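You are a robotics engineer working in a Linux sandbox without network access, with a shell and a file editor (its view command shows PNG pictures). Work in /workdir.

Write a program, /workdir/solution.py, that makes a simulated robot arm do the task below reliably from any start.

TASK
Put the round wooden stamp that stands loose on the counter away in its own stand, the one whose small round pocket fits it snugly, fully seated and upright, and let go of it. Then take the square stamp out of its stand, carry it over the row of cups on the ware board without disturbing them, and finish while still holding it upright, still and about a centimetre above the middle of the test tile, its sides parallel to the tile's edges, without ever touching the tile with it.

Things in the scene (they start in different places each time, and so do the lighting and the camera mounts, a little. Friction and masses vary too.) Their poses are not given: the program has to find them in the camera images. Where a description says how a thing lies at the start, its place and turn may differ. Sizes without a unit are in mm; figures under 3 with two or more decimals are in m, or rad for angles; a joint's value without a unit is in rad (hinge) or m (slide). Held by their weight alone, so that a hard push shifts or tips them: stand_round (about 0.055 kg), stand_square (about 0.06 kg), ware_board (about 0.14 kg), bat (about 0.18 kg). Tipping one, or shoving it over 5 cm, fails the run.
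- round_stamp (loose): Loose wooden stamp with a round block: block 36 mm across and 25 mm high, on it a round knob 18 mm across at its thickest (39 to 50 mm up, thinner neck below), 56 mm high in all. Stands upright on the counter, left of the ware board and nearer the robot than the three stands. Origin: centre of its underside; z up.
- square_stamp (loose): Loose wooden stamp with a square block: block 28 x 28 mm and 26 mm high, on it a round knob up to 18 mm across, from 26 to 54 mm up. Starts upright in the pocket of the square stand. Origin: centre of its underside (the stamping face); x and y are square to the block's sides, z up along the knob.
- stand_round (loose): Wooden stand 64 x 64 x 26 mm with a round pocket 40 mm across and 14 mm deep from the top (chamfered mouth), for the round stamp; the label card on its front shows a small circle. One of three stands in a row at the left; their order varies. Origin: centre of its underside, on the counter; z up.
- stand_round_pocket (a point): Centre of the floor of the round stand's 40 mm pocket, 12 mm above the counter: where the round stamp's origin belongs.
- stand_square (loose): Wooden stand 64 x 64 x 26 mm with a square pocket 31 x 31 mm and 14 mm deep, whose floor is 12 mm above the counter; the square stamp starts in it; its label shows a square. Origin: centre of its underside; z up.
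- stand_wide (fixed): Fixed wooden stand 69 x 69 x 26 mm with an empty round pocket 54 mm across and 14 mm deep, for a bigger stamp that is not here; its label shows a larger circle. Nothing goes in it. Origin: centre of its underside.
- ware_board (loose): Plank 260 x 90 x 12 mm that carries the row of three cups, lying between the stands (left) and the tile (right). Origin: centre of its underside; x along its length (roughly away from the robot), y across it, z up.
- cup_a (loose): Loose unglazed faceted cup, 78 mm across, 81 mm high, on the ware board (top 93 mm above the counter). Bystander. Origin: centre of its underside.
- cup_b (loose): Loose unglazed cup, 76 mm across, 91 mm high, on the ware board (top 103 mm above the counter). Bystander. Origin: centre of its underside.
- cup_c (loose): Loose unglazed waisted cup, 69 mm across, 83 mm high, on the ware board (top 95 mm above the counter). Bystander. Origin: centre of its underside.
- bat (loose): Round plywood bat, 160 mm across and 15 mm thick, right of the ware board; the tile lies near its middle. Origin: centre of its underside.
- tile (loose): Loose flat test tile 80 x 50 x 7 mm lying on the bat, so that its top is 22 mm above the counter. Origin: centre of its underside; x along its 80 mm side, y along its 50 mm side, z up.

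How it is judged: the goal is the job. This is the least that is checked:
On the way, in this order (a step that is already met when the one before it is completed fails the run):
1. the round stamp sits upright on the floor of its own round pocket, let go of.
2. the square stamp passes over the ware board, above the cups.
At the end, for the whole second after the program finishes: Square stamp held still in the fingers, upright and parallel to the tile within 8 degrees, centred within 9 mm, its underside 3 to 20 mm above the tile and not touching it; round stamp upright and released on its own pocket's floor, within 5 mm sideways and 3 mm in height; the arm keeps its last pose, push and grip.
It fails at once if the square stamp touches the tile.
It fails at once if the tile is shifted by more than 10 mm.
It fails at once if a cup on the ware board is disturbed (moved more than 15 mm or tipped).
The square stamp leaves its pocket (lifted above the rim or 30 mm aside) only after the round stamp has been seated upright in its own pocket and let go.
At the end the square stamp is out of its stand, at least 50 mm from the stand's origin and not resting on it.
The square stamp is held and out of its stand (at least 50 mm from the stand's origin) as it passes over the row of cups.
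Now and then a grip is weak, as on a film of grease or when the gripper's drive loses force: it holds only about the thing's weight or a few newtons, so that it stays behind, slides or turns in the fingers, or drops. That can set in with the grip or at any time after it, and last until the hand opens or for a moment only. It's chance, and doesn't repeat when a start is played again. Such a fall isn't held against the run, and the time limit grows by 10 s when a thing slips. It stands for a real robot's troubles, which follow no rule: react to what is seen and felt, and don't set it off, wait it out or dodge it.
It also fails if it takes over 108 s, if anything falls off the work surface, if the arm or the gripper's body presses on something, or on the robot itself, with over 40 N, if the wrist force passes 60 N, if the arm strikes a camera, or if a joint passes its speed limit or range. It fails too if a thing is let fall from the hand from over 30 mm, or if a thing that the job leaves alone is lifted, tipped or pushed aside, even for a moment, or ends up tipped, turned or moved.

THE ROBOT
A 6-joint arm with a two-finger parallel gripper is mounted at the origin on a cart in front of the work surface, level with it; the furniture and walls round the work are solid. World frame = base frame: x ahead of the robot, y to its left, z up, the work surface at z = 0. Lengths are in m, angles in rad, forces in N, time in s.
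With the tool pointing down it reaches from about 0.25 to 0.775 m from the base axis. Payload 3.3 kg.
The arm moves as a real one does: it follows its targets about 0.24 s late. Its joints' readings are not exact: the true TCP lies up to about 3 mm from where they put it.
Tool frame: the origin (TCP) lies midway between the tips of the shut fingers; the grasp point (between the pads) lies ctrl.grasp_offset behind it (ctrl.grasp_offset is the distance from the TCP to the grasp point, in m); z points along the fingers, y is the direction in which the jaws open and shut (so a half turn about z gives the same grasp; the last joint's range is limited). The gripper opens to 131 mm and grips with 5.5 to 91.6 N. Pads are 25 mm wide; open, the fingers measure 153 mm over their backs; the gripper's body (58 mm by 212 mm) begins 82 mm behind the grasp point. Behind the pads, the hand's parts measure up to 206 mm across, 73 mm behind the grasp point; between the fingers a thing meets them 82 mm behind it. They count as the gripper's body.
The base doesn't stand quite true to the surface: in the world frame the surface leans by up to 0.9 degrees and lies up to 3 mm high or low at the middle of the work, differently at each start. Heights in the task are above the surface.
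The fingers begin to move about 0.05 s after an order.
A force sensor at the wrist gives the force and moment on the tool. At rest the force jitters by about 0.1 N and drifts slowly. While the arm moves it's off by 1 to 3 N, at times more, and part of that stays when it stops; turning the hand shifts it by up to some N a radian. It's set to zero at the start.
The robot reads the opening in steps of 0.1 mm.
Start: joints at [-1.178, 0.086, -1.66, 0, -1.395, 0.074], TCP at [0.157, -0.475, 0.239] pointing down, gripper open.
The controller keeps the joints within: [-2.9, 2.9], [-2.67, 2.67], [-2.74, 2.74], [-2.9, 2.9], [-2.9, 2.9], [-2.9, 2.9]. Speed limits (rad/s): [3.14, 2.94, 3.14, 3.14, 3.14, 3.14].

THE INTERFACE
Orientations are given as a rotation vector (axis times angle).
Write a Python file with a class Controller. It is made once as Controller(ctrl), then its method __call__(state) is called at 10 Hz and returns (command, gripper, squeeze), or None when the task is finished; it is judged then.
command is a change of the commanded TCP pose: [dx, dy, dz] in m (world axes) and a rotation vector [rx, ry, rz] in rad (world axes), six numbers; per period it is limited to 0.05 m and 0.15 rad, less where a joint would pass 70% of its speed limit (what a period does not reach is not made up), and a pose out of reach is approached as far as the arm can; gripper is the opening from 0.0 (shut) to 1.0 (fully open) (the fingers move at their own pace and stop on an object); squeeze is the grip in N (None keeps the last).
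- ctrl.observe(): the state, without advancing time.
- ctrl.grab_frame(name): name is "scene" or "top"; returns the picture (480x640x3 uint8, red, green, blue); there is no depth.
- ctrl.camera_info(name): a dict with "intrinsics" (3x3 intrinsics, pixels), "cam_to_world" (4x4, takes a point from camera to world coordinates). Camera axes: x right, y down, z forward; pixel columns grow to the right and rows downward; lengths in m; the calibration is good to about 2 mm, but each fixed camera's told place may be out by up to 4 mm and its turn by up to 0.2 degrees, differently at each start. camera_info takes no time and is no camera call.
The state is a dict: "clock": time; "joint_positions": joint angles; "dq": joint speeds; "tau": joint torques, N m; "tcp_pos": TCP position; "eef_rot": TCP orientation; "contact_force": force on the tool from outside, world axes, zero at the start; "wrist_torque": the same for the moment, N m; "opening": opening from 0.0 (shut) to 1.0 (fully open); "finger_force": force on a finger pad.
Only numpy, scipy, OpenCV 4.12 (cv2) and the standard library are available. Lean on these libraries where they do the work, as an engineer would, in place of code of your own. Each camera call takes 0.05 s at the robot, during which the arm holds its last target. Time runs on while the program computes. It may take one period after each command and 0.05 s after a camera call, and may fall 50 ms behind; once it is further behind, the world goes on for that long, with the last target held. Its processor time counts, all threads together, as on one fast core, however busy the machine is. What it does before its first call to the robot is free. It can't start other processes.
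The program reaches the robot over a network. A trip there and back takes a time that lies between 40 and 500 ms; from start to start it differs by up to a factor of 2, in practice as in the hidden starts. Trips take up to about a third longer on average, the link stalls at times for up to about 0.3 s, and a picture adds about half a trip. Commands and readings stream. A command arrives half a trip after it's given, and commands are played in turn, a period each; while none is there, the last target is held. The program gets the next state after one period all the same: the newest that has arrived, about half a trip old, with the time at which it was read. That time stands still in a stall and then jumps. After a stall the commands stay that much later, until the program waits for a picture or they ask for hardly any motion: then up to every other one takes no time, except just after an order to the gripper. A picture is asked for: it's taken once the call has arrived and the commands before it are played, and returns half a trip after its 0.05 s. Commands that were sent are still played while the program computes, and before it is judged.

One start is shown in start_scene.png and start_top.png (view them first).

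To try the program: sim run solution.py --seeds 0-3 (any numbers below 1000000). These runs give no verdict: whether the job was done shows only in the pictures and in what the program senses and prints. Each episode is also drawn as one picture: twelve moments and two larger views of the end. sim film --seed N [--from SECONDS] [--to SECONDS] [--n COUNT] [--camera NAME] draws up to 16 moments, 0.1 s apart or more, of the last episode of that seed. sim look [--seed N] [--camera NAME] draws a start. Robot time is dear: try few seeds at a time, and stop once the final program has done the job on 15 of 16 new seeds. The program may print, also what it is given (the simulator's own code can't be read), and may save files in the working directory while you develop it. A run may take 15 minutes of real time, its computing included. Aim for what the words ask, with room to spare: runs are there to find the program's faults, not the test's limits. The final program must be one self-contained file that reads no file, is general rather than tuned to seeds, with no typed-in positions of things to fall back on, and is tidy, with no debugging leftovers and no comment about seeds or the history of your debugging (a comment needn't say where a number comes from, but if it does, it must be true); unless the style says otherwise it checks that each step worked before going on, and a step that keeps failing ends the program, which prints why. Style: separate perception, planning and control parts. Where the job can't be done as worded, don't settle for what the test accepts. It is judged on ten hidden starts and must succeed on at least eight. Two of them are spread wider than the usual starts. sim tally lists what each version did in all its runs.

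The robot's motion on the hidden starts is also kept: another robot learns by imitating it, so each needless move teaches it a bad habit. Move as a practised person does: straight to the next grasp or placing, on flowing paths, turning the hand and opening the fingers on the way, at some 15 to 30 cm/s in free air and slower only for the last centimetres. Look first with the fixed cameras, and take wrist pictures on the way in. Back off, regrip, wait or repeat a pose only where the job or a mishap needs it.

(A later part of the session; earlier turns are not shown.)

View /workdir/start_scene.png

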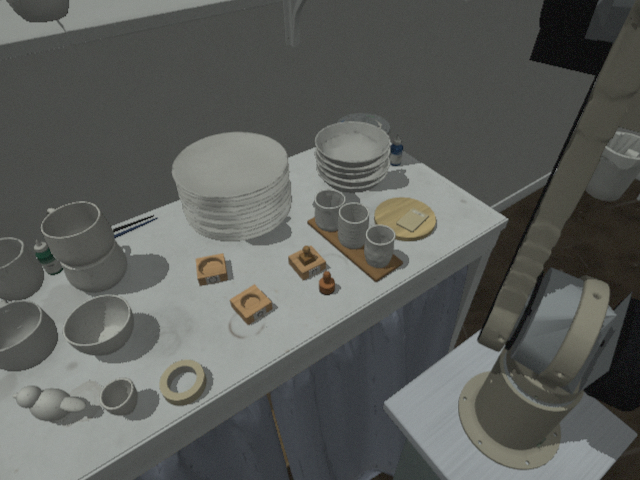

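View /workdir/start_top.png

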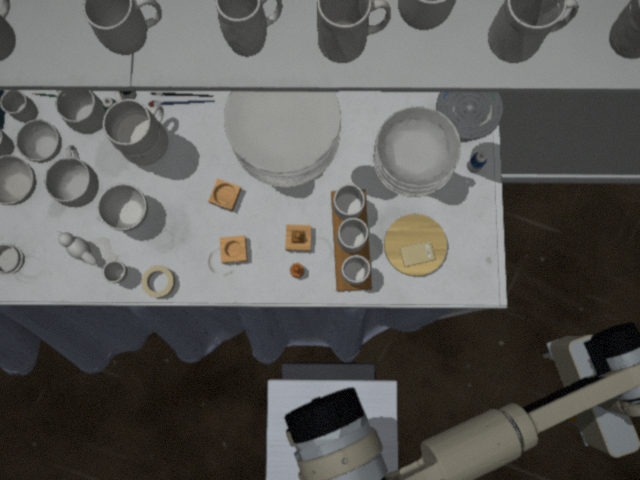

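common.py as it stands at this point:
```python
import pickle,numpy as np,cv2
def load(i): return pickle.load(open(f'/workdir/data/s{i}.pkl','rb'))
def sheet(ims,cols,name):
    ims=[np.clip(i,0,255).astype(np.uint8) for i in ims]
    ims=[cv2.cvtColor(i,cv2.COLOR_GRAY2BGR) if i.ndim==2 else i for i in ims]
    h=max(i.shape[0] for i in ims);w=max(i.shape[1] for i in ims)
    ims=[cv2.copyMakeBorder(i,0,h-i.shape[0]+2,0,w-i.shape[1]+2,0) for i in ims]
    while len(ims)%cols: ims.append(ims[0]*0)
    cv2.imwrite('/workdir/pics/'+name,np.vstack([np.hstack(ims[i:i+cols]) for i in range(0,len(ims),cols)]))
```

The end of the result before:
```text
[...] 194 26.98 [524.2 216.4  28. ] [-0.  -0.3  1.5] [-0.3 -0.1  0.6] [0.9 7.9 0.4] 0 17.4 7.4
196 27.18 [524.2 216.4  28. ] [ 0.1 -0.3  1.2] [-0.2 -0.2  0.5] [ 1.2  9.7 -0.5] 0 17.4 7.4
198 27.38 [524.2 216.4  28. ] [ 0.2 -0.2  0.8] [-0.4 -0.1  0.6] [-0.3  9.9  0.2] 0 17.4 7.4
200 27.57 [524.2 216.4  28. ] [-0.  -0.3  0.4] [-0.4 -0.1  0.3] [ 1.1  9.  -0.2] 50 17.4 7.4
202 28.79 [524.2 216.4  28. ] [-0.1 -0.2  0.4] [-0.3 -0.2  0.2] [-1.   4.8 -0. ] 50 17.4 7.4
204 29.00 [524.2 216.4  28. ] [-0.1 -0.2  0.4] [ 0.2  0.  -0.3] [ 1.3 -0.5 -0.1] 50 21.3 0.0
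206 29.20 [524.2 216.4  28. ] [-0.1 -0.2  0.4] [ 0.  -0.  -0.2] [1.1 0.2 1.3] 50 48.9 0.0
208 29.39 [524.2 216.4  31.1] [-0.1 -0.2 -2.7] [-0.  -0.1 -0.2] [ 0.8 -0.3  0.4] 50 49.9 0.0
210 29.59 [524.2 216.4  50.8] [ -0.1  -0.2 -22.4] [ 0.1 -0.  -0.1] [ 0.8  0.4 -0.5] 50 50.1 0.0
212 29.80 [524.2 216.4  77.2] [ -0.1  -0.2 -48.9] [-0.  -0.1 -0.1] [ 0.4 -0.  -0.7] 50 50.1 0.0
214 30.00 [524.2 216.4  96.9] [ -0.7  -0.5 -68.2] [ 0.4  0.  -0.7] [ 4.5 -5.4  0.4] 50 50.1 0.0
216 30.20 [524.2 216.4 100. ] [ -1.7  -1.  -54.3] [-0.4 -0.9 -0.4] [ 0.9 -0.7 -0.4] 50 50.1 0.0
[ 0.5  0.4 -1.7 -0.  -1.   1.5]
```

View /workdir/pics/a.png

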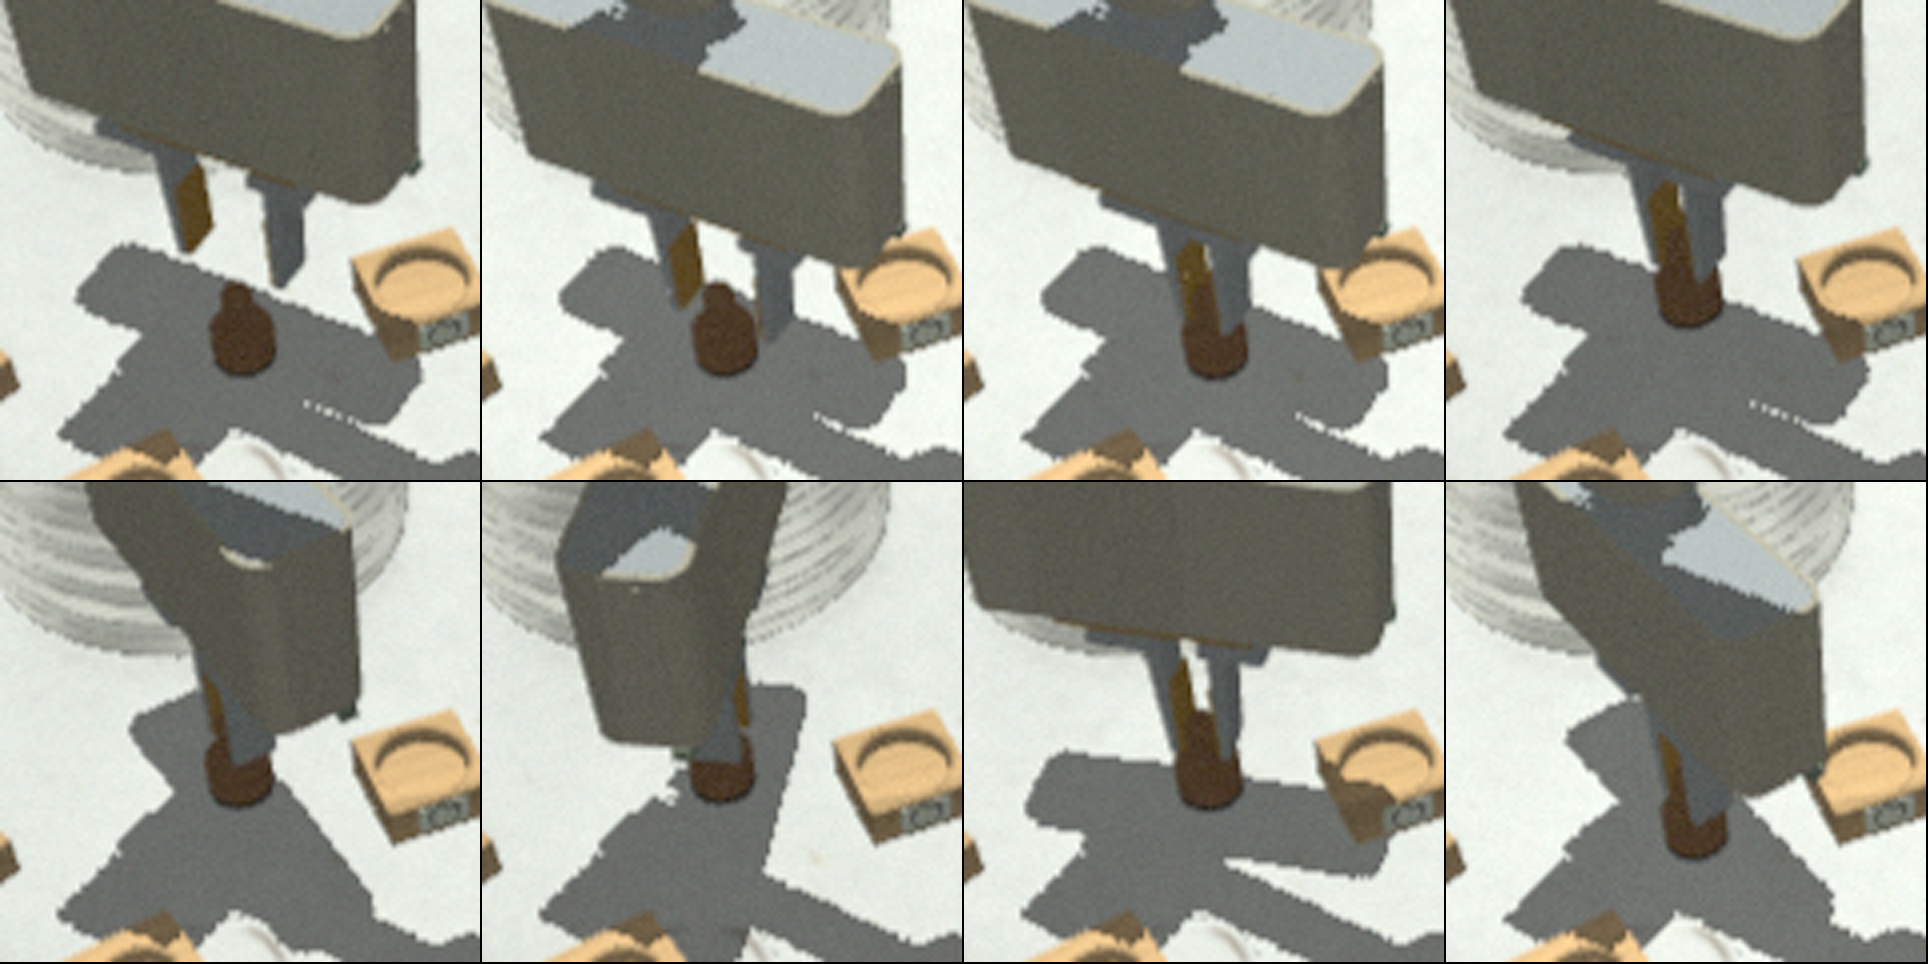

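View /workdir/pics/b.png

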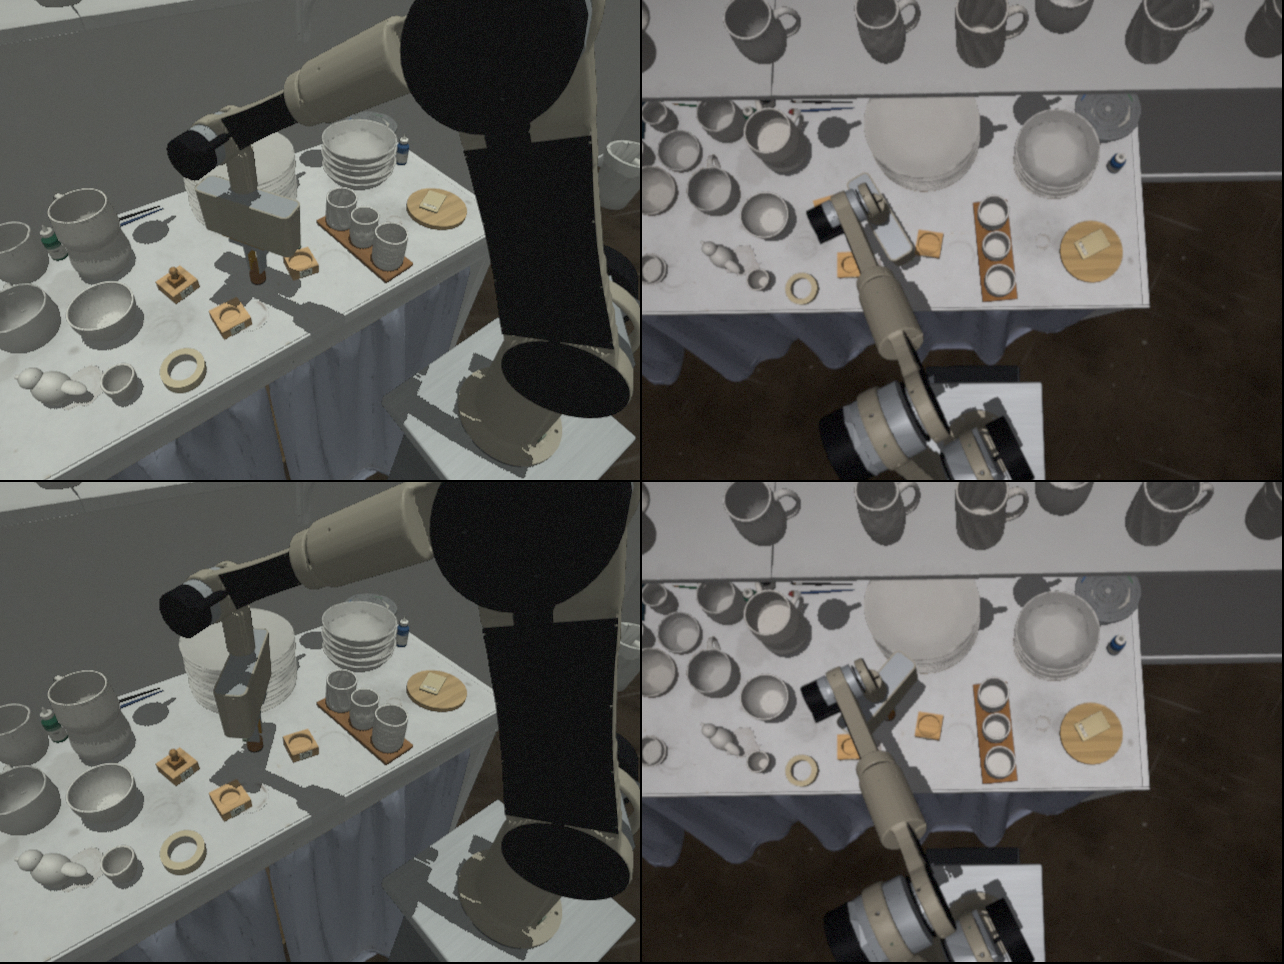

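```bash
cd /workdir; mkdir -p src; cat > src/a_head.py <<'E'
"""Put the round stamp away, then hold the square stamp just above the test tile.

Perception fits drawn models of the things to the two fixed cameras' pictures,
planning makes rounded, speed-limited paths, and control plays them while it
watches the grip and the wrist force.  Lengths are in m, angles in rad.
"""
from dataclasses import dataclass, replace

import cv2
import numpy as np
from scipy.optimize import least_squares
from scipy.spatial.transform import Rotation

cv2.setNumThreads(1)

UP = np.array([0.0, 0.0, 1.0])

STAND_TOP = 0.026
POCKET_FLOOR = 0.012
BAT_TOP = 0.015
TILE_TOP = 0.022
CUP_TOP = 0.103


class Failure(Exception):
    """A step that cannot be completed; the message says why."""


def turn(yaw):
    return Rotation.from_rotvec([0.0, 0.0, yaw])


def heading(vector):
    return np.arctan2(vector[1], vector[0])


def wrap(angle, period):
    return (angle + period / 2) % period - period / 2


E
cat > src/b_perc.py <<'E'
# ----------------------------------------------------------------------------
# Perception: shapes
# ----------------------------------------------------------------------------

@dataclass
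class Patch:
    """A convex piece of a thing's picture, taken to be of one colour."""
    points: np.ndarray
    normal: np.ndarray = None       # if given, drawn only when it faces the camera
    window: np.ndarray = None       # if given, seen only through this outline


def circle(radius, z, count=20):
    angle = np.arange(count) * 2 * np.pi / count
    return np.c_[radius * np.cos(angle), radius * np.sin(angle), np.full(count, z)]


def rectangle(length, width, z):
    return np.array([[sx * length / 2, sy * width / 2, z]
                     for sx, sy in ((1, 1), (-1, 1), (-1, -1), (1, -1))])


def lathe(*profile):
    """The outline of a convex turned part, from (radius, height) pairs."""
    return Patch(np.vstack([circle(r, z) for r, z in profile]))


def cylinder(radius, bottom, top):
    return [lathe((radius, bottom), (radius, top)),
            Patch(circle(radius, bottom), -UP), Patch(circle(radius, top), UP)]


def box(length, width, bottom, top):
    low, high = rectangle(length, width, bottom), rectangle(length, width, top)
    sides = [Patch(np.array([low[i - 1], low[i], high[i], high[i - 1]]),
                   (low[i - 1] + low[i]) * [1, 1, 0]) for i in range(4)]
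    return sides + [Patch(low, -UP), Patch(high, UP)]


def stand(size, mouth, floor):
    """A block with a pocket, and room for a label card on whichever side has it."""
    card = np.array([[size / 2, y, z] for y, z in
                     ((-0.017, 0.002), (0.017, 0.002), (0.017, 0.024), (-0.017, 0.024))])
    cards = [Patch(turn(a).apply(card), turn(a).apply([1, 0, 0]))
             for a in np.arange(4) * np.pi / 2]
    return box(size, size, 0, STAND_TOP) + cards + [Patch(mouth), Patch(floor, window=mouth)]


def round_stamp(sunk=0.0):
    return cylinder(0.018, sunk, 0.025) + [
        lathe((0.007, 0.025), (0.007, 0.039)),
        lathe((0.007, 0.036), (0.009, 0.039), (0.009, 0.050), (0.005, 0.055), (0.001, 0.056))]


def square_stamp(sunk=0.0):
    return box(0.028, 0.028, sunk, 0.026) + [
        lathe((0.008, 0.026), (0.006, 0.039)),
        lathe((0.006, 0.038), (0.009, 0.043), (0.009, 0.047), (0.006, 0.052), (0.001, 0.054))]


def moved(shape, offset):
    return [replace(patch, points=patch.points + offset) for patch in shape]


def finger(opening, side):
    """One finger in a frame at the TCP with z up and y along the jaws."""
    return moved(box(0.025, 0.011, 0.0, 0.085), [0, side * (opening / 2 + 0.0055), 0])


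SUNK = STAND_TOP - POCKET_FLOOR
SHAPES = {
    "round_stamp": round_stamp(),
    "square_stamp": square_stamp(),
    "stand_round": stand(0.064, circle(0.022, STAND_TOP), circle(0.020, POCKET_FLOOR)),
    "stand_wide": stand(0.069, circle(0.029, STAND_TOP), circle(0.027, POCKET_FLOOR)),
    "stand_square": stand(0.064, rectangle(0.034, 0.034, STAND_TOP),
                          rectangle(0.031, 0.031, POCKET_FLOOR)),
    "bat": [Patch(np.vstack([circle(0.08, 0, 48), circle(0.08, BAT_TOP, 48)])),
            Patch(circle(0.08, BAT_TOP, 48))],
    "tile": box(0.080, 0.050, 0, TILE_TOP - BAT_TOP) + [
        Patch(rectangle(0.012, 0.036, TILE_TOP - BAT_TOP) + [x, 0, 0]) for x in (-0.029, 0.029)],
}
SEATED = {"round_stamp": round_stamp(SUNK), "square_stamp": square_stamp(SUNK)}
LOADED_STAND = SHAPES["stand_square"] + moved(SEATED["square_stamp"], POCKET_FLOOR * UP)


@dataclass
class Body:
    """A shape at a pose."""
    shape: list
    pos: np.ndarray
    rot: Rotation = Rotation.identity()

    @property
    def yaw(self):
        return heading(self.rot.apply([1, 0, 0]))

    @property
    def axis(self):
        return self.rot.apply(UP)

    def shifted(self, step):
        """The body after a step: a shift, then a rotation vector about its origin."""
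        return Body(self.shape, self.pos + step[:3], Rotation.from_rotvec(step[3:]) * self.rot)


# ----------------------------------------------------------------------------
# Perception: cameras and model fitting
# ----------------------------------------------------------------------------

@dataclass
class Camera:
    intrinsics: np.ndarray
    axes: np.ndarray
    pos: np.ndarray

    @classmethod
    def from_info(cls, info):
        pose = np.asarray(info["cam_to_world"])
        return cls(np.asarray(info["intrinsics"]), pose[:3, :3], pose[:3, 3])

    def corrected(self, step):
        axes = Rotation.from_rotvec(step[3:]).as_matrix() @ self.axes
        return Camera(self.intrinsics, axes, self.pos + step[:3])

    def project(self, points):
        scaled = (points - self.pos) @ self.axes @ self.intrinsics.T
        return scaled[..., :2] / scaled[..., 2:]

    def at_height(self, pixel, z):
        ray = self.axes @ np.linalg.solve(self.intrinsics, [*pixel, 1.0])
        return self.pos + ray * (z - self.pos[2]) / ray[2]


def warmth(colour):
    """Red over blue, whatever the light: 0 on the counter, 0.3 to 0.6 on wood."""
    return (colour[..., 0] - colour[..., 2]) / (colour[..., 0] + colour[..., 2] + 0.1)


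def features(colour):
    """Warmth and brightness, scaled to the misfit that each usually leaves."""
    brightness = np.log(np.maximum(colour.sum(-1), 0) + 0.2)
    return np.stack([warmth(np.maximum(colour, 0)) / 0.05, brightness / 0.25], -1)


SLIDE = np.eye(6)[[0, 1]] * 0.001
SLIDE_AND_TURN = np.vstack([SLIDE, np.eye(6)[5] * 0.04])


class View:
    """One picture, balanced so that the counter is white, and its camera."""

    FINE = 4            # drawing is this many times finer than the picture
    BLUR = 0.6          # the pictures' blur, in pixels

    def __init__(self, picture, camera):
        self.camera = camera
        picture = picture.astype(np.float32)
        grid = np.mgrid[0.42:0.62:20j, -0.3:0.4:40j, 0:0:1j].reshape(3, -1).T
        u, v = np.clip(camera.project(grid), 0, [639, 479]).astype(int).T
        samples = picture[v, u]
        bright = samples[samples[:, 2] >= np.median(samples[:, 2])]
        self.colour = picture / np.median(bright, axis=0)

    def _outlines(self, body):
        """The pixel outlines of a body's patches, None for those not seen."""
        matrix = body.rot.as_matrix()
        eye = (self.camera.pos - body.pos) @ matrix

        def outline(points):
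            pixels = self.camera.project(points @ matrix.T + body.pos)
            return cv2.convexHull(pixels.astype(np.float32))

        outlines = []
        for patch in body.shape:
            if patch.normal is not None and (eye - patch.points[0]) @ patch.normal <= 0:
                outlines.append(None)
            elif patch.window is None:
                outlines.append(outline(patch.points))
            else:
                outlines.append(cv2.intersectConvexConvex(outline(patch.points),
                                                          outline(patch.window))[1])
        return outlines

    def _draw(self, outlines, corner, size):
        """A fine picture of patch numbers, later patches over earlier; 0 is background."""
        labels = np.zeros((size[1] * self.FINE, size[0] * self.FINE), np.uint8)
        for label, outline in enumerate(outlines, 1):
            if outline is not None:
                fine = (outline - corner + 0.5) * self.FINE - 0.5
                cv2.fillConvexPoly(labels, np.rint(fine * 16).astype(np.int32), label, shift=4)
        return labels

    def _paint(self, labels, palette, blur):
        table = np.zeros((256, 1, 3), np.float32)
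        table[:len(palette), 0] = palette
        fine = cv2.LUT(cv2.merge([labels] * 3), table)
        coarse = cv2.resize(fine, None, fx=1 / self.FINE, fy=1 / self.FINE,
                            interpolation=cv2.INTER_AREA)
        return cv2.GaussianBlur(coarse, (0, 0), blur)

    def _shares(self, labels, count, blur):
        """For each pixel, how much of it each patch covers."""
        rows, columns = np.indices(labels.shape, sparse=True)
        height, width = labels.shape[0] // self.FINE, labels.shape[1] // self.FINE
        cell = (rows // self.FINE * width + columns // self.FINE) * count + labels
        shares = np.bincount(cell.ravel(), minlength=height * width * count)
        shares = shares.reshape(height, width, count).astype(np.float32) / self.FINE ** 2
        return cv2.GaussianBlur(shares, (0, 0), blur)

    def fit(self, body, steps, behind=(), before=(), blurs=(1.5, 1.0, 0, 0, 0)):
        """Move a body along the given steps until its drawing matches the picture.

        Each patch takes whichever colour fits best.  Bodies behind and before it
        are drawn but not moved.  Returns the body and the mean misfit near it.
        """
        back = [o for other in behind for o in self._outlines(other)]
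        front = [o for other in before for o in self._outlines(other)]
        count = 1 + len(back) + len(body.shape) + len(front)
        misfit = np.inf
        for extra in blurs:
            own = self._outlines(body)
            hull = cv2.convexHull(np.vstack([o for o in own if o is not None]))
            corner = np.floor(hull.min(axis=(0, 1))).astype(int) - 6
            size = np.ceil(hull.max(axis=(0, 1))).astype(int) + 7 - corner
            if (corner < 0).any() or (corner + size > [640, 480]).any():
                return body, np.inf
            seen = self.colour[corner[1]:corner[1] + size[1], corner[0]:corner[0] + size[0]]
            if extra:
                seen = cv2.GaussianBlur(seen, (0, 0), extra)
            near = self._draw(own, corner, size)[2::self.FINE, 2::self.FINE]
            near = cv2.dilate(near, np.ones((3, 3)), iterations=3 + int(extra)) > 0
            seen, blur = seen[near], np.hypot(self.BLUR, extra)
            target = features(seen)

            labels = self._draw(back + own + front, corner, size)
            shares = self._shares(labels, count, blur)[near]
            weight = np.ones_like(target)
            for _ in range(2):
                weighted = shares.T * weight.prod(axis=1)
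                palette = np.linalg.solve(weighted @ shares + 0.03 * np.eye(count),
                                          weighted @ seen + 0.03 * seen.mean(axis=0))
                residual = target - features(shares @ palette)
                weight = 1 / (1 + (residual / 1.5) ** 2)
            misfit = -np.log(weight).mean()
            if not len(steps):
                break

            def predict(step):
                labels = self._draw(back + self._outlines(body.shifted(step)) + front, corner, size)
                return features(self._paint(labels, palette, blur)[near])

            root = np.sqrt(weight)
            slopes = np.stack([((predict(s) - predict(-s)) / 2 * root).ravel() for s in steps], 1)
            move = np.linalg.solve(slopes.T @ slopes + 0.05 * np.eye(len(steps)),
                                   slopes.T @ (residual * root).ravel())
            body = body.shifted(np.clip(1.3 * move, -4, 4) @ steps)
        return body, misfit

    def snap(self, body, reach=8):
        """Slide a body, by whole pixels, onto the warm blob nearest in shape."""
        own = self._outlines(body)
        hull = cv2.convexHull(np.vstack([o for o in own if o is not None]))
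        corner = np.floor(hull.min(axis=(0, 1))).astype(int) - 3
        size = np.ceil(hull.max(axis=(0, 1))).astype(int) + 4 - corner
        template = self._draw(own, corner, size)[2::self.FINE, 2::self.FINE] > 0
        area = cv2.getRectSubPix(self.colour, tuple(map(int, size + 2 * reach)),
                                 tuple(corner + (size - 1) / 2))
        scores = cv2.matchTemplate(np.clip(warmth(area), 0, 0.4), template.astype(np.float32),
                                   cv2.TM_CCOEFF)
        pixel = self.camera.project(body.pos) + np.array(cv2.minMaxLoc(scores)[3]) - reach
        return replace(body, pos=self.camera.at_height(pixel, body.pos[2]))


class Plan:
    """A view's warmth, resampled on a level grid over the work area."""

    CELL = 0.002
    CORNER = np.array([0.30, -0.52])
    SIZE = (220, 520)

    def __init__(self, view, z):
        self.z = z
        cells = np.moveaxis(np.indices(self.SIZE[::-1])[::-1], 0, -1)
        pixels = view.camera.project(self.point(cells)).astype(np.float32)
        colour = cv2.remap(view.colour, pixels, None, cv2.INTER_LINEAR)
        self.warmth = cv2.GaussianBlur(warmth(colour), (0, 0), 0.8)
        self.brightness = colour[..., 0]

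    def point(self, cell):
        xy = self.CORNER + np.asarray(cell) * self.CELL
        return np.concatenate([xy, np.full(xy.shape[:-1] + (1,), self.z)], -1)

    def blobs(self, mask):
        count, labels, stats, _ = cv2.connectedComponentsWithStats(mask.astype(np.uint8))
        return [self._blob(labels == i) for i in range(1, count)
                if stats[i, cv2.CC_STAT_AREA] > 30]

    def _blob(self, mask):
        cells = cv2.findNonZero(mask.astype(np.uint8))
        centre, sides, angle = cv2.minAreaRect(cells)
        yaw = np.radians(angle) + (np.pi / 2 if sides[1] > sides[0] else 0)
        return Blob(self.point(centre), wrap(yaw, np.pi), max(sides) * self.CELL,
                    min(sides) * self.CELL, len(cells) / (sides[0] + 1) / (sides[1] + 1), mask)


@dataclass
class Blob:
    centre: np.ndarray
    yaw: float
    length: float
    width: float
    fill: float
    mask: np.ndarray


# ----------------------------------------------------------------------------
# Perception: the scene
# ----------------------------------------------------------------------------

def pick_blobs(blobs, name, length, width, fill, count=1):
    """The blobs that come nearest to a size and to the share of their box they fill."""
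    def mismatch(blob):
        return max(abs(blob.length / length - 1), abs(blob.width / width - 1),
                   abs(blob.fill - fill))
    best = sorted(blobs, key=mismatch)[:count]
    if len(best) < count or mismatch(best[-1]) > 0.3:
        raise Failure(f"cannot find the {name}")
    return best


def find_board(plan, blobs):
    """The board shows only round the cups, so its pieces are joined first."""
    wood = np.any([blob.mask for blob in blobs], axis=0) & (plan.warmth > 0.3)
    joined = cv2.morphologyEx(wood.astype(np.uint8), cv2.MORPH_CLOSE, np.ones((25, 5)).T)
    board, = pick_blobs(plan.blobs(joined), "ware board", 0.260, 0.090, 0.55)
    return Body([], board.centre * [1, 1, 0], turn(board.yaw))


def find_tile(plan, bat):
    """The tile is the paler rectangle on the bat."""
    inside = cv2.erode(bat.mask.astype(np.uint8), np.ones((5, 5))) > 0
    paleness = np.where(inside, np.percentile(plan.warmth[inside], 60) - plan.warmth, 0)
    paleness = np.clip(paleness, 0, 0.1).astype(np.float32)
    x, y, width, height = cv2.boundingRect(inside.astype(np.uint8))
    paleness = np.pad(paleness[y:y + height, x:x + width], 25)
    best = (-np.inf,)
    for angle in range(0, 180, 6):
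        template = np.zeros((51, 51), np.float32)
        corners = cv2.boxPoints(((25, 25), (0.080 / plan.CELL, 0.050 / plan.CELL), angle))
        cv2.fillConvexPoly(template, np.rint(corners).astype(np.int32), 1.0)
        _, score, _, cell = cv2.minMaxLoc(cv2.matchTemplate(paleness, template, cv2.TM_CCORR))
        best = max(best, (score / template.sum(), cell, angle))
    score, cell, angle = best
    if score < 0.03:
        raise Failure("cannot find the tile")
    centre = plan.point(np.add(cell, (x, y)))
    return Body(SHAPES["tile"], np.r_[centre[:2], BAT_TOP], turn(np.radians(angle)))


def rough_layout(top):
    """First guesses from the top picture.  The two empty stands are not yet told apart."""
    plan = Plan(top, 0.018)
    blobs = plan.blobs((plan.warmth > 0.17) & (plan.brightness > 0.15))
    whole = [blob for blob in blobs if blob.fill > 0.65]
    bat, = pick_blobs(whole, "bat", 0.160, 0.160, 0.79)
    stands = pick_blobs(whole, "three stands", 0.068, 0.066, 0.95, 3)
    stamp, = pick_blobs(whole, "round stamp", 0.038, 0.036, 0.79)
    rest = [b for b in blobs if not any(b is known for known in (bat, stamp, *stands))]

    def warm_middle(blob):
        middle = cv2.erode(blob.mask.astype(np.uint8), np.ones((3, 3)), iterations=10) > 0
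        return plan.warmth[middle].mean() - np.median(plan.warmth[blob.mask])

    def body(shape, blob):
        return Body(shape, blob.centre * [1, 1, 0], turn(wrap(blob.yaw, np.pi / 2)))

    stands.sort(key=warm_middle)
    things = {"round_stamp": body(SHAPES["round_stamp"], stamp),
              "stand_round": body(SHAPES["stand_round"], stands[0]),
              "stand_wide": body(SHAPES["stand_wide"], stands[1]),
              "stand_square": body(LOADED_STAND, stands[2]),
              "bat": body(SHAPES["bat"], bat),
              "tile": find_tile(plan, bat)}
    return things, find_board(plan, rest)


def neighbours(view, body, others):
    """The bodies near one in the picture, split into those behind it and those before it."""
    camera = view.camera

    def distance(other):
        return np.linalg.norm(other.pos - camera.pos)

    near = sorted((o for o in others if o is not body and
                   np.linalg.norm(camera.project(o.pos) - camera.project(body.pos)) < 45),
                  key=distance, reverse=True)
    return ([o for o in near if distance(o) > distance(body)],
            [o for o in near if distance(o) <= distance(body)])


def fit_layout(view, things):
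    """Each thing as this one view sees it, at its nominal height."""
    fitted = {}
    for name, body in things.items():
        if name == "tile":
            body = replace(body, pos=body.pos + fitted["bat"].pos - things["bat"].pos)
            fitted[name], _ = view.fit(body, SLIDE_AND_TURN, [fitted["bat"]])
        elif name == "bat":
            fitted[name], _ = view.fit(body, SLIDE, before=[things["tile"]], blurs=(1, 0, 0))
        else:
            steps = SLIDE if name == "round_stamp" else SLIDE_AND_TURN
            fitted[name], _ = view.fit(body, steps, *neighbours(view, body, things.values()))
    return fitted


def sort_empty_stands(views, layouts):
    """Swap the round and the wide stand if their models fit better the other way round."""
    names = ("stand_round", "stand_wide")
    gain, swaps = 0.0, []
    for view, layout in zip(views, layouts):
        swap = {}
        for name, other in (names, names[::-1]):
            around = neighbours(view, layout[name], layout.values())
            _, kept = view.fit(layout[name], [], *around, blurs=(0,))
            swap[other], swapped = view.fit(replace(layout[name], shape=SHAPES[other]),
                                            SLIDE_AND_TURN, *around, blurs=(0, 0, 0))
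            gain += kept - swapped
        swaps.append(swap)
    if gain > 0:
        for layout, swap in zip(layouts, swaps):
            layout.update(swap)
    return gain


def reconcile(views, layouts):
    """Solve for the cameras' errors, the counter's lean and the things' places together."""
    names = list(layouts[0])
    heights = np.array([layouts[0][name].pos[2] for name in names])
    middle = np.mean([body.pos[:2] for body in layouts[0].values()], axis=0)
    pixels = [view.camera.project(np.array([layout[name].pos for name in names]))
              for view, layout in zip(views, layouts)]
    spread = np.r_[[0.002] * 3, [0.0017] * 3, [0.002] * 3, [0.0017] * 3, 0.002, 0.008, 0.008]

    def unpack(x):
        errors = x[:15] * spread
        cameras = [view.camera.corrected(errors[6 * i:6 * i + 6]) for i, view in enumerate(views)]
        plane = np.r_[errors[13:15], errors[12] - errors[13:15] @ middle]
        xy = x[15:].reshape(-1, 2)
        return cameras, plane, np.c_[xy, heights + xy @ plane[:2] + plane[2]]

    def residuals(x):
        cameras, _, points = unpack(x)
        misses = [(camera.project(points) - seen).ravel() / 0.25
                  for camera, seen in zip(cameras, pixels)]
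        return np.concatenate([x[:15], *misses])

    start = np.r_[np.zeros(15), np.ravel([layouts[0][name].pos[:2] for name in names])]
    solution = least_squares(residuals, start, method="lm", max_nfev=150)
    cameras, plane, points = unpack(solution.x)
    things = {}
    for name, point in zip(names, points):
        first, second = (layout[name].yaw for layout in layouts)
        yaw = first + wrap(second - first, np.pi / 2) / 2
        things[name] = Body(layouts[0][name].shape, point, turn(yaw))
    return cameras, plane, things, solution.fun
E
cat > tperc.py <<'E'
from common import *
import time,sys
exec(open('src/a_head.py').read()+open('src/b_perc.py').read())
np.set_printoptions(precision=2,suppress=True,linewidth=220)
def overlay(v,b,pic,f=6,half=26):
    c=np.rint(v.camera.project(b.pos+[0,0,.015])).astype(int)-half
    im=cv2.resize(np.ascontiguousarray(pic[c[1]:c[1]+2*half,c[0]:c[0]+2*half,::-1]),None,fx=f,fy=f,interpolation=cv2.INTER_CUBIC)
    im=np.clip(im*1.3,0,255).astype(np.uint8)
    for o in v._outlines(b):
        if o is not None: cv2.polylines(im,[np.rint(((o-c+.5)*f-.5)*16).astype(np.int32)],True,(255,0,0),1,cv2.LINE_AA,4)
    return im
if __name__=='__main__':
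  ims=[]
  for i in range(18):
    d=load(i);t=time.process_time()
    V=[View(d[n][0],Camera.from_info(d[n+'_info'])) for n in('top','scene')]
    th,board=rough_layout(V[0]);t1=time.process_time()
    L0=fit_layout(V[0],th)
    g={n:V[1].snap(b) for n,b in L0.items() if n!='tile'}
    g['tile']=replace(L0['tile'],pos=L0['tile'].pos+g['bat'].pos-L0['bat'].pos)
    L=[L0,fit_layout(V[1],g)];t2=time.process_time()
    gain=sort_empty_stands(V,L);t3=time.process_time()
    cams,plane,T,r=reconcile(V,L);t4=time.process_time()
    print(i,np.diff([t,t1,t2,t3,t4]),'gain %.2f'%gain,'plane',plane*1e3,'board',board.pos[:2],'%.2f'%board.yaw,'dyaw',np.degrees([wrap(L[0][n].yaw-L[1][n].yaw,np.pi/2) for n in('stand_round','stand_wide','stand_square','tile')]),'prior %.1f'%(r[:15]**2).sum(),'res px',np.abs(r[15:].reshape(2,6,2)).max((0,2))*.25)
    if i in(3,6,9,11):
      for v,l,n in zip(V,L,('top','scene')): ims+=[overlay(v,b,d[n][0]) for k,b in l.items() if k!='bat']
  sheet(ims,5,'a.png')
E
OMP_NUM_THREADS=1 python3 tperc.py
```

View /workdir/pics/a.png

```text
Traceback (most recent call last):
  File "/workdir/tperc.py", line 17, in <module>
    th,board=rough_layout(V[0]);t1=time.process_time()
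             ~~~~~~~~~~~~^^^^^^
  File "<string>", line 406, in rough_layout
  File "<string>", line 368, in pick_blobs
Failure: cannot find the bat
```

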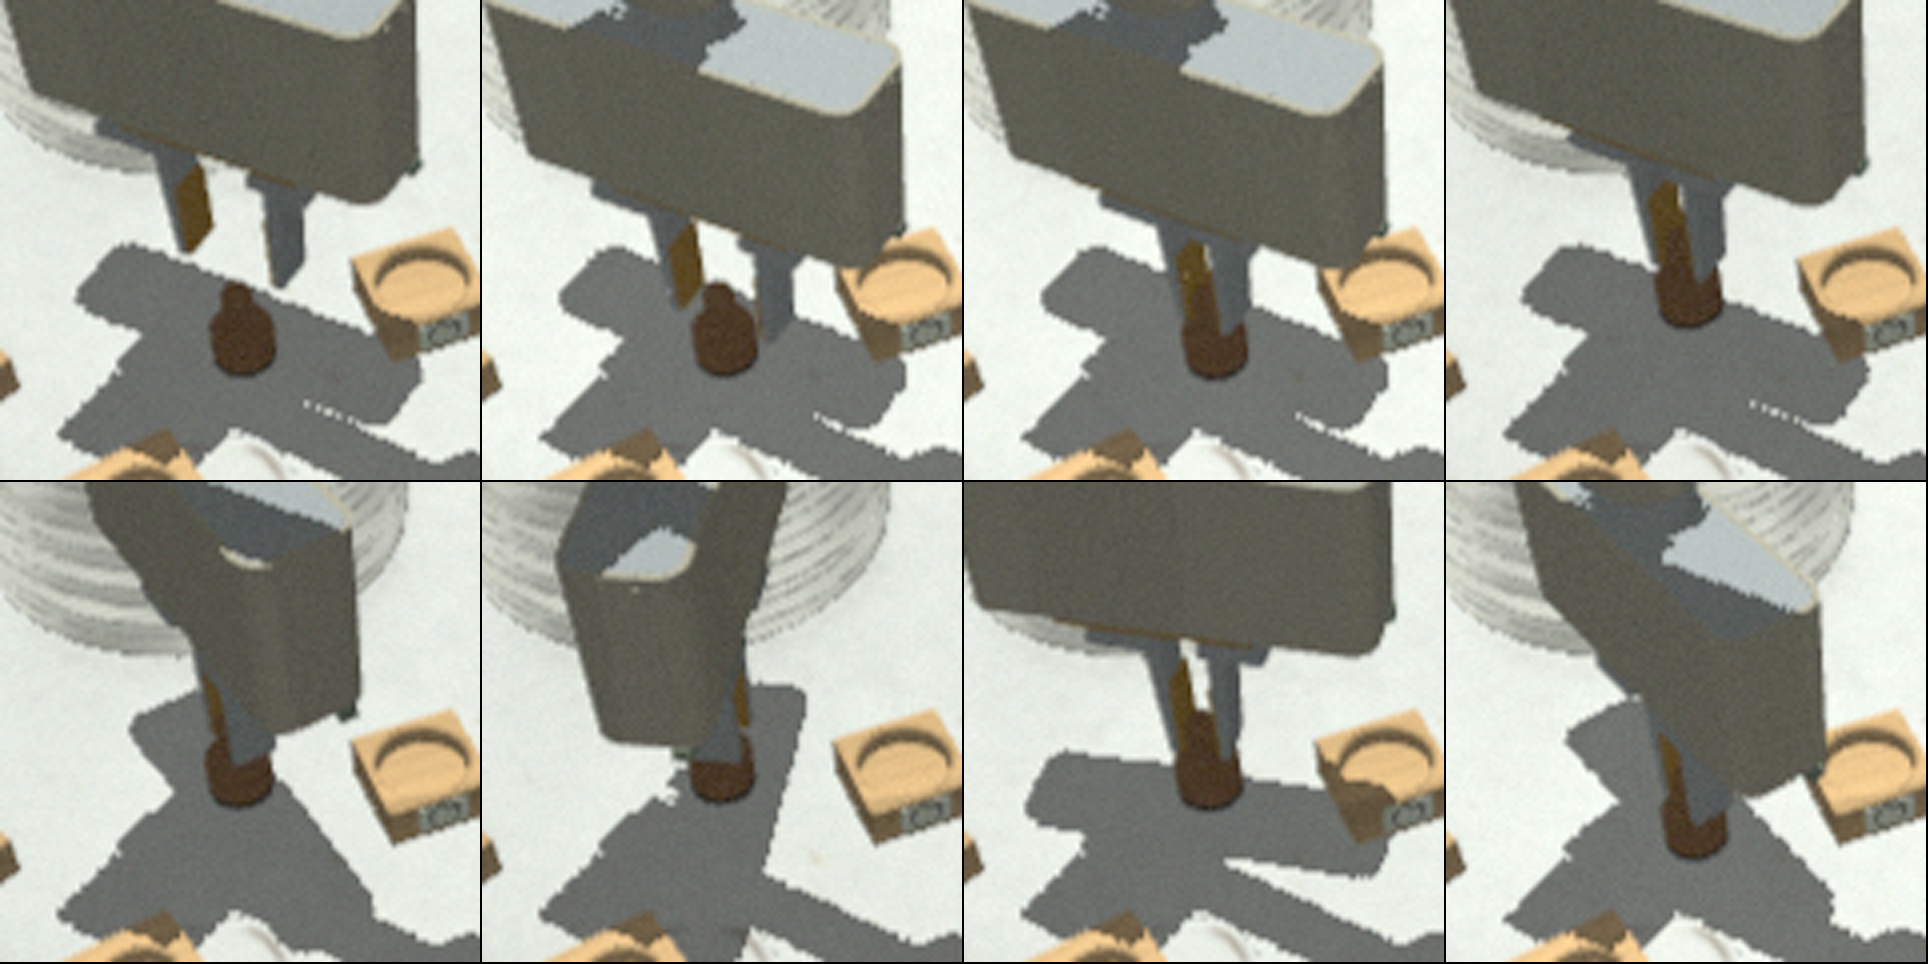

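```bash
cd /workdir; python3 - <<'E'
s=open('src/b_perc.py').read()
a=s.index("        count, labels, stats, _ = cv2.conn"); b=s.index("@dataclass\nclass Blob")
s=s[:a]+'''        outlines, _ = cv2.findContours(mask.astype(np.uint8), cv2.RETR_EXTERNAL,
                                       cv2.CHAIN_APPROX_SIMPLE)
        return [self._blob(outline) for outline in outlines if cv2.contourArea(outline) > 20]

    def _blob(self, outline):
        mask = cv2.drawContours(np.zeros(self.warmth.shape, np.uint8), [outline], 0, 1, cv2.FILLED)
        centre, sides, angle = cv2.minAreaRect(outline)
        yaw = np.radians(angle) + (np.pi / 2 if sides[1] > sides[0] else 0)
        return Blob(self.point(centre), wrap(yaw, np.pi), max(sides) * self.CELL,
                    min(sides) * self.CELL, cv2.contourArea(outline) / np.prod(sides), mask > 0)


'''+s[b:]
open('src/b_perc.py','w').write(s)
E
python3 - <<'E'
from tperc import *
o=[]
for i in (0,6,8,13,10,17):
    d=load(i);v=View(d['top'][0],Camera.from_info(d['top_info']));p=Plan(v,.018)
    print(i,[(round(b.length*1e3),round(b.width*1e3),round(b.fill,2),round(float(np.median(p.warmth[b.mask])),2)) for b in p.blobs((p.warmth>.17)&(p.brightness>.15))])
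    o+=[p.warmth*400,(p.warmth>.17)*255.]
sheet(o,6,'a.png')
E
OMP_NUM_THREADS=1 python3 tperc.py
```

View /workdir/pics/a.png

```text
0 [(68, 65, np.float64(0.93), 0.29), (66, 65, np.float64(0.92), 0.29), (65, 63, np.float64(0.92), 0.29), (34, 32, np.float64(0.81), 0.4), (38, 32, np.float64(0.5), 0.29), (46, 26, np.float64(0.43), 0.31), (257, 85, np.float64(0.17), 0.32), (154, 152, np.float64(0.79), 0.24), (104, 24, np.float64(0.38), 0.18), (33, 23, np.float64(0.39), 0.19), (16, 8, np.float64(0.64), 0.18), (20, 16, np.float64(0.69), 0.19), (26, 15, np.float64(0.51), 0.18), (94, 80, np.float64(0.63), 0.18), (252, 96, np.float64(0.55), 0.18)]
6 [(34, 32, np.float64(0.81), 0.31), (65, 62, np.float64(0.91), 0.23), (64, 62, np.float64(0.92), 0.23), (62, 60, np.float64(0.94), 0.23), (188, 42, np.float64(0.25), 0.25), (150, 40, np.float64(0.28), 0.25), (85, 38, np.float64(0.29), 0.24), (153, 153, np.float64(0.78), 0.2)]
8 [(68, 64, np.float64(0.98), 0.32), (36, 36, np.float64(0.77), 0.5), (66, 65, np.float64(0.92), 0.29), (66, 65, np.float64(0.93), 0.3), (257, 90, np.float64(0.31), 0.38), (158, 154, np.float64(0.79), 0.27), (70, 20, np.float64(0.39), 0.18), (16, 9, np.float64(0.61), 0.18), (16, 12, np.float64(0.55), 0.18), (31, 27, np.float64(0.45), 0.18), (74, 50, np.float64(0.4), 0.18), (43, 36, np.float64(0.53), 0.18), (85, 42, np.float64(0.43), 0.18), (76, 40, np.float64(0.28), 0.18), (63, 47, np.float64(0.37), 0.18), (98, 78, np.float64(0.4), 0.18)]
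13 [(64, 63, np.float64(0.93), 0.25), (32, 32, np.float64(0.78), 0.29), (64, 62, np.float64(0.94), 0.27), (64, 62, np.float64(0.93), 0.27), (64, 26, np.float64(0.42), 0.25), (48, 22, np.float64(0.45), 0.24), (38, 35, np.float64(0.41), 0.24), (120, 86, np.float64(0.25), 0.26), (154, 152, np.float64(0.78), 0.22)]
10 [(65, 63, np.float64(0.93), 0.26), (33, 31, np.float64(0.8), 0.29), (63, 62, np.float64(0.93), 0.26), (63, 62, np.float64(0.93), 0.26), (26, 10, np.float64(0.62), 0.19), (41, 38, np.float64(0.51), 0.23), (36, 31, np.float64(0.53), 0.23), (28, 25, np.float64(0.46), 0.24), (32, 26, np.float64(0.46), 0.26), (82, 26, np.float64(0.3), 0.23), (153, 153, np.float64(0.79), 0.23), (22, 12, np.float64(0.55), 0.19), (18, 18, np.float64(0.36), 0.18), (26, 22, np.float64(0.49), 0.18), (96, 82, np.float64(0.45), 0.18), (162, 84, np.float64(0.42), 0.18), (98, 46, np.float64(0.3), 0.18)]
17 [(66, 64, np.float64(0.92), 0.28), (32, 32, np.float64(0.77), 0.27), (65, 64, np.float64(0.93), 0.28), (63, 61, np.float64(0.94), 0.28), (46, 20, np.float64(0.53), 0.26), (29, 26, np.float64(0.49), 0.23), (255, 86, np.float64(0.18), 0.28), (154, 152, np.float64(0.79), 0.24)]
Traceback (most recent call last):
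  File "/workdir/tperc.py", line 17, in <module>
    th,board=rough_layout(V[0]);t1=time.process_time()
             ~~~~~~~~~~~~^^^^^^
  File "<string>", line 425, in rough_layout
  File "<string>", line 376, in find_board
  File "<string>", line 368, in pick_blobs
Failure: cannot find the ware board
```

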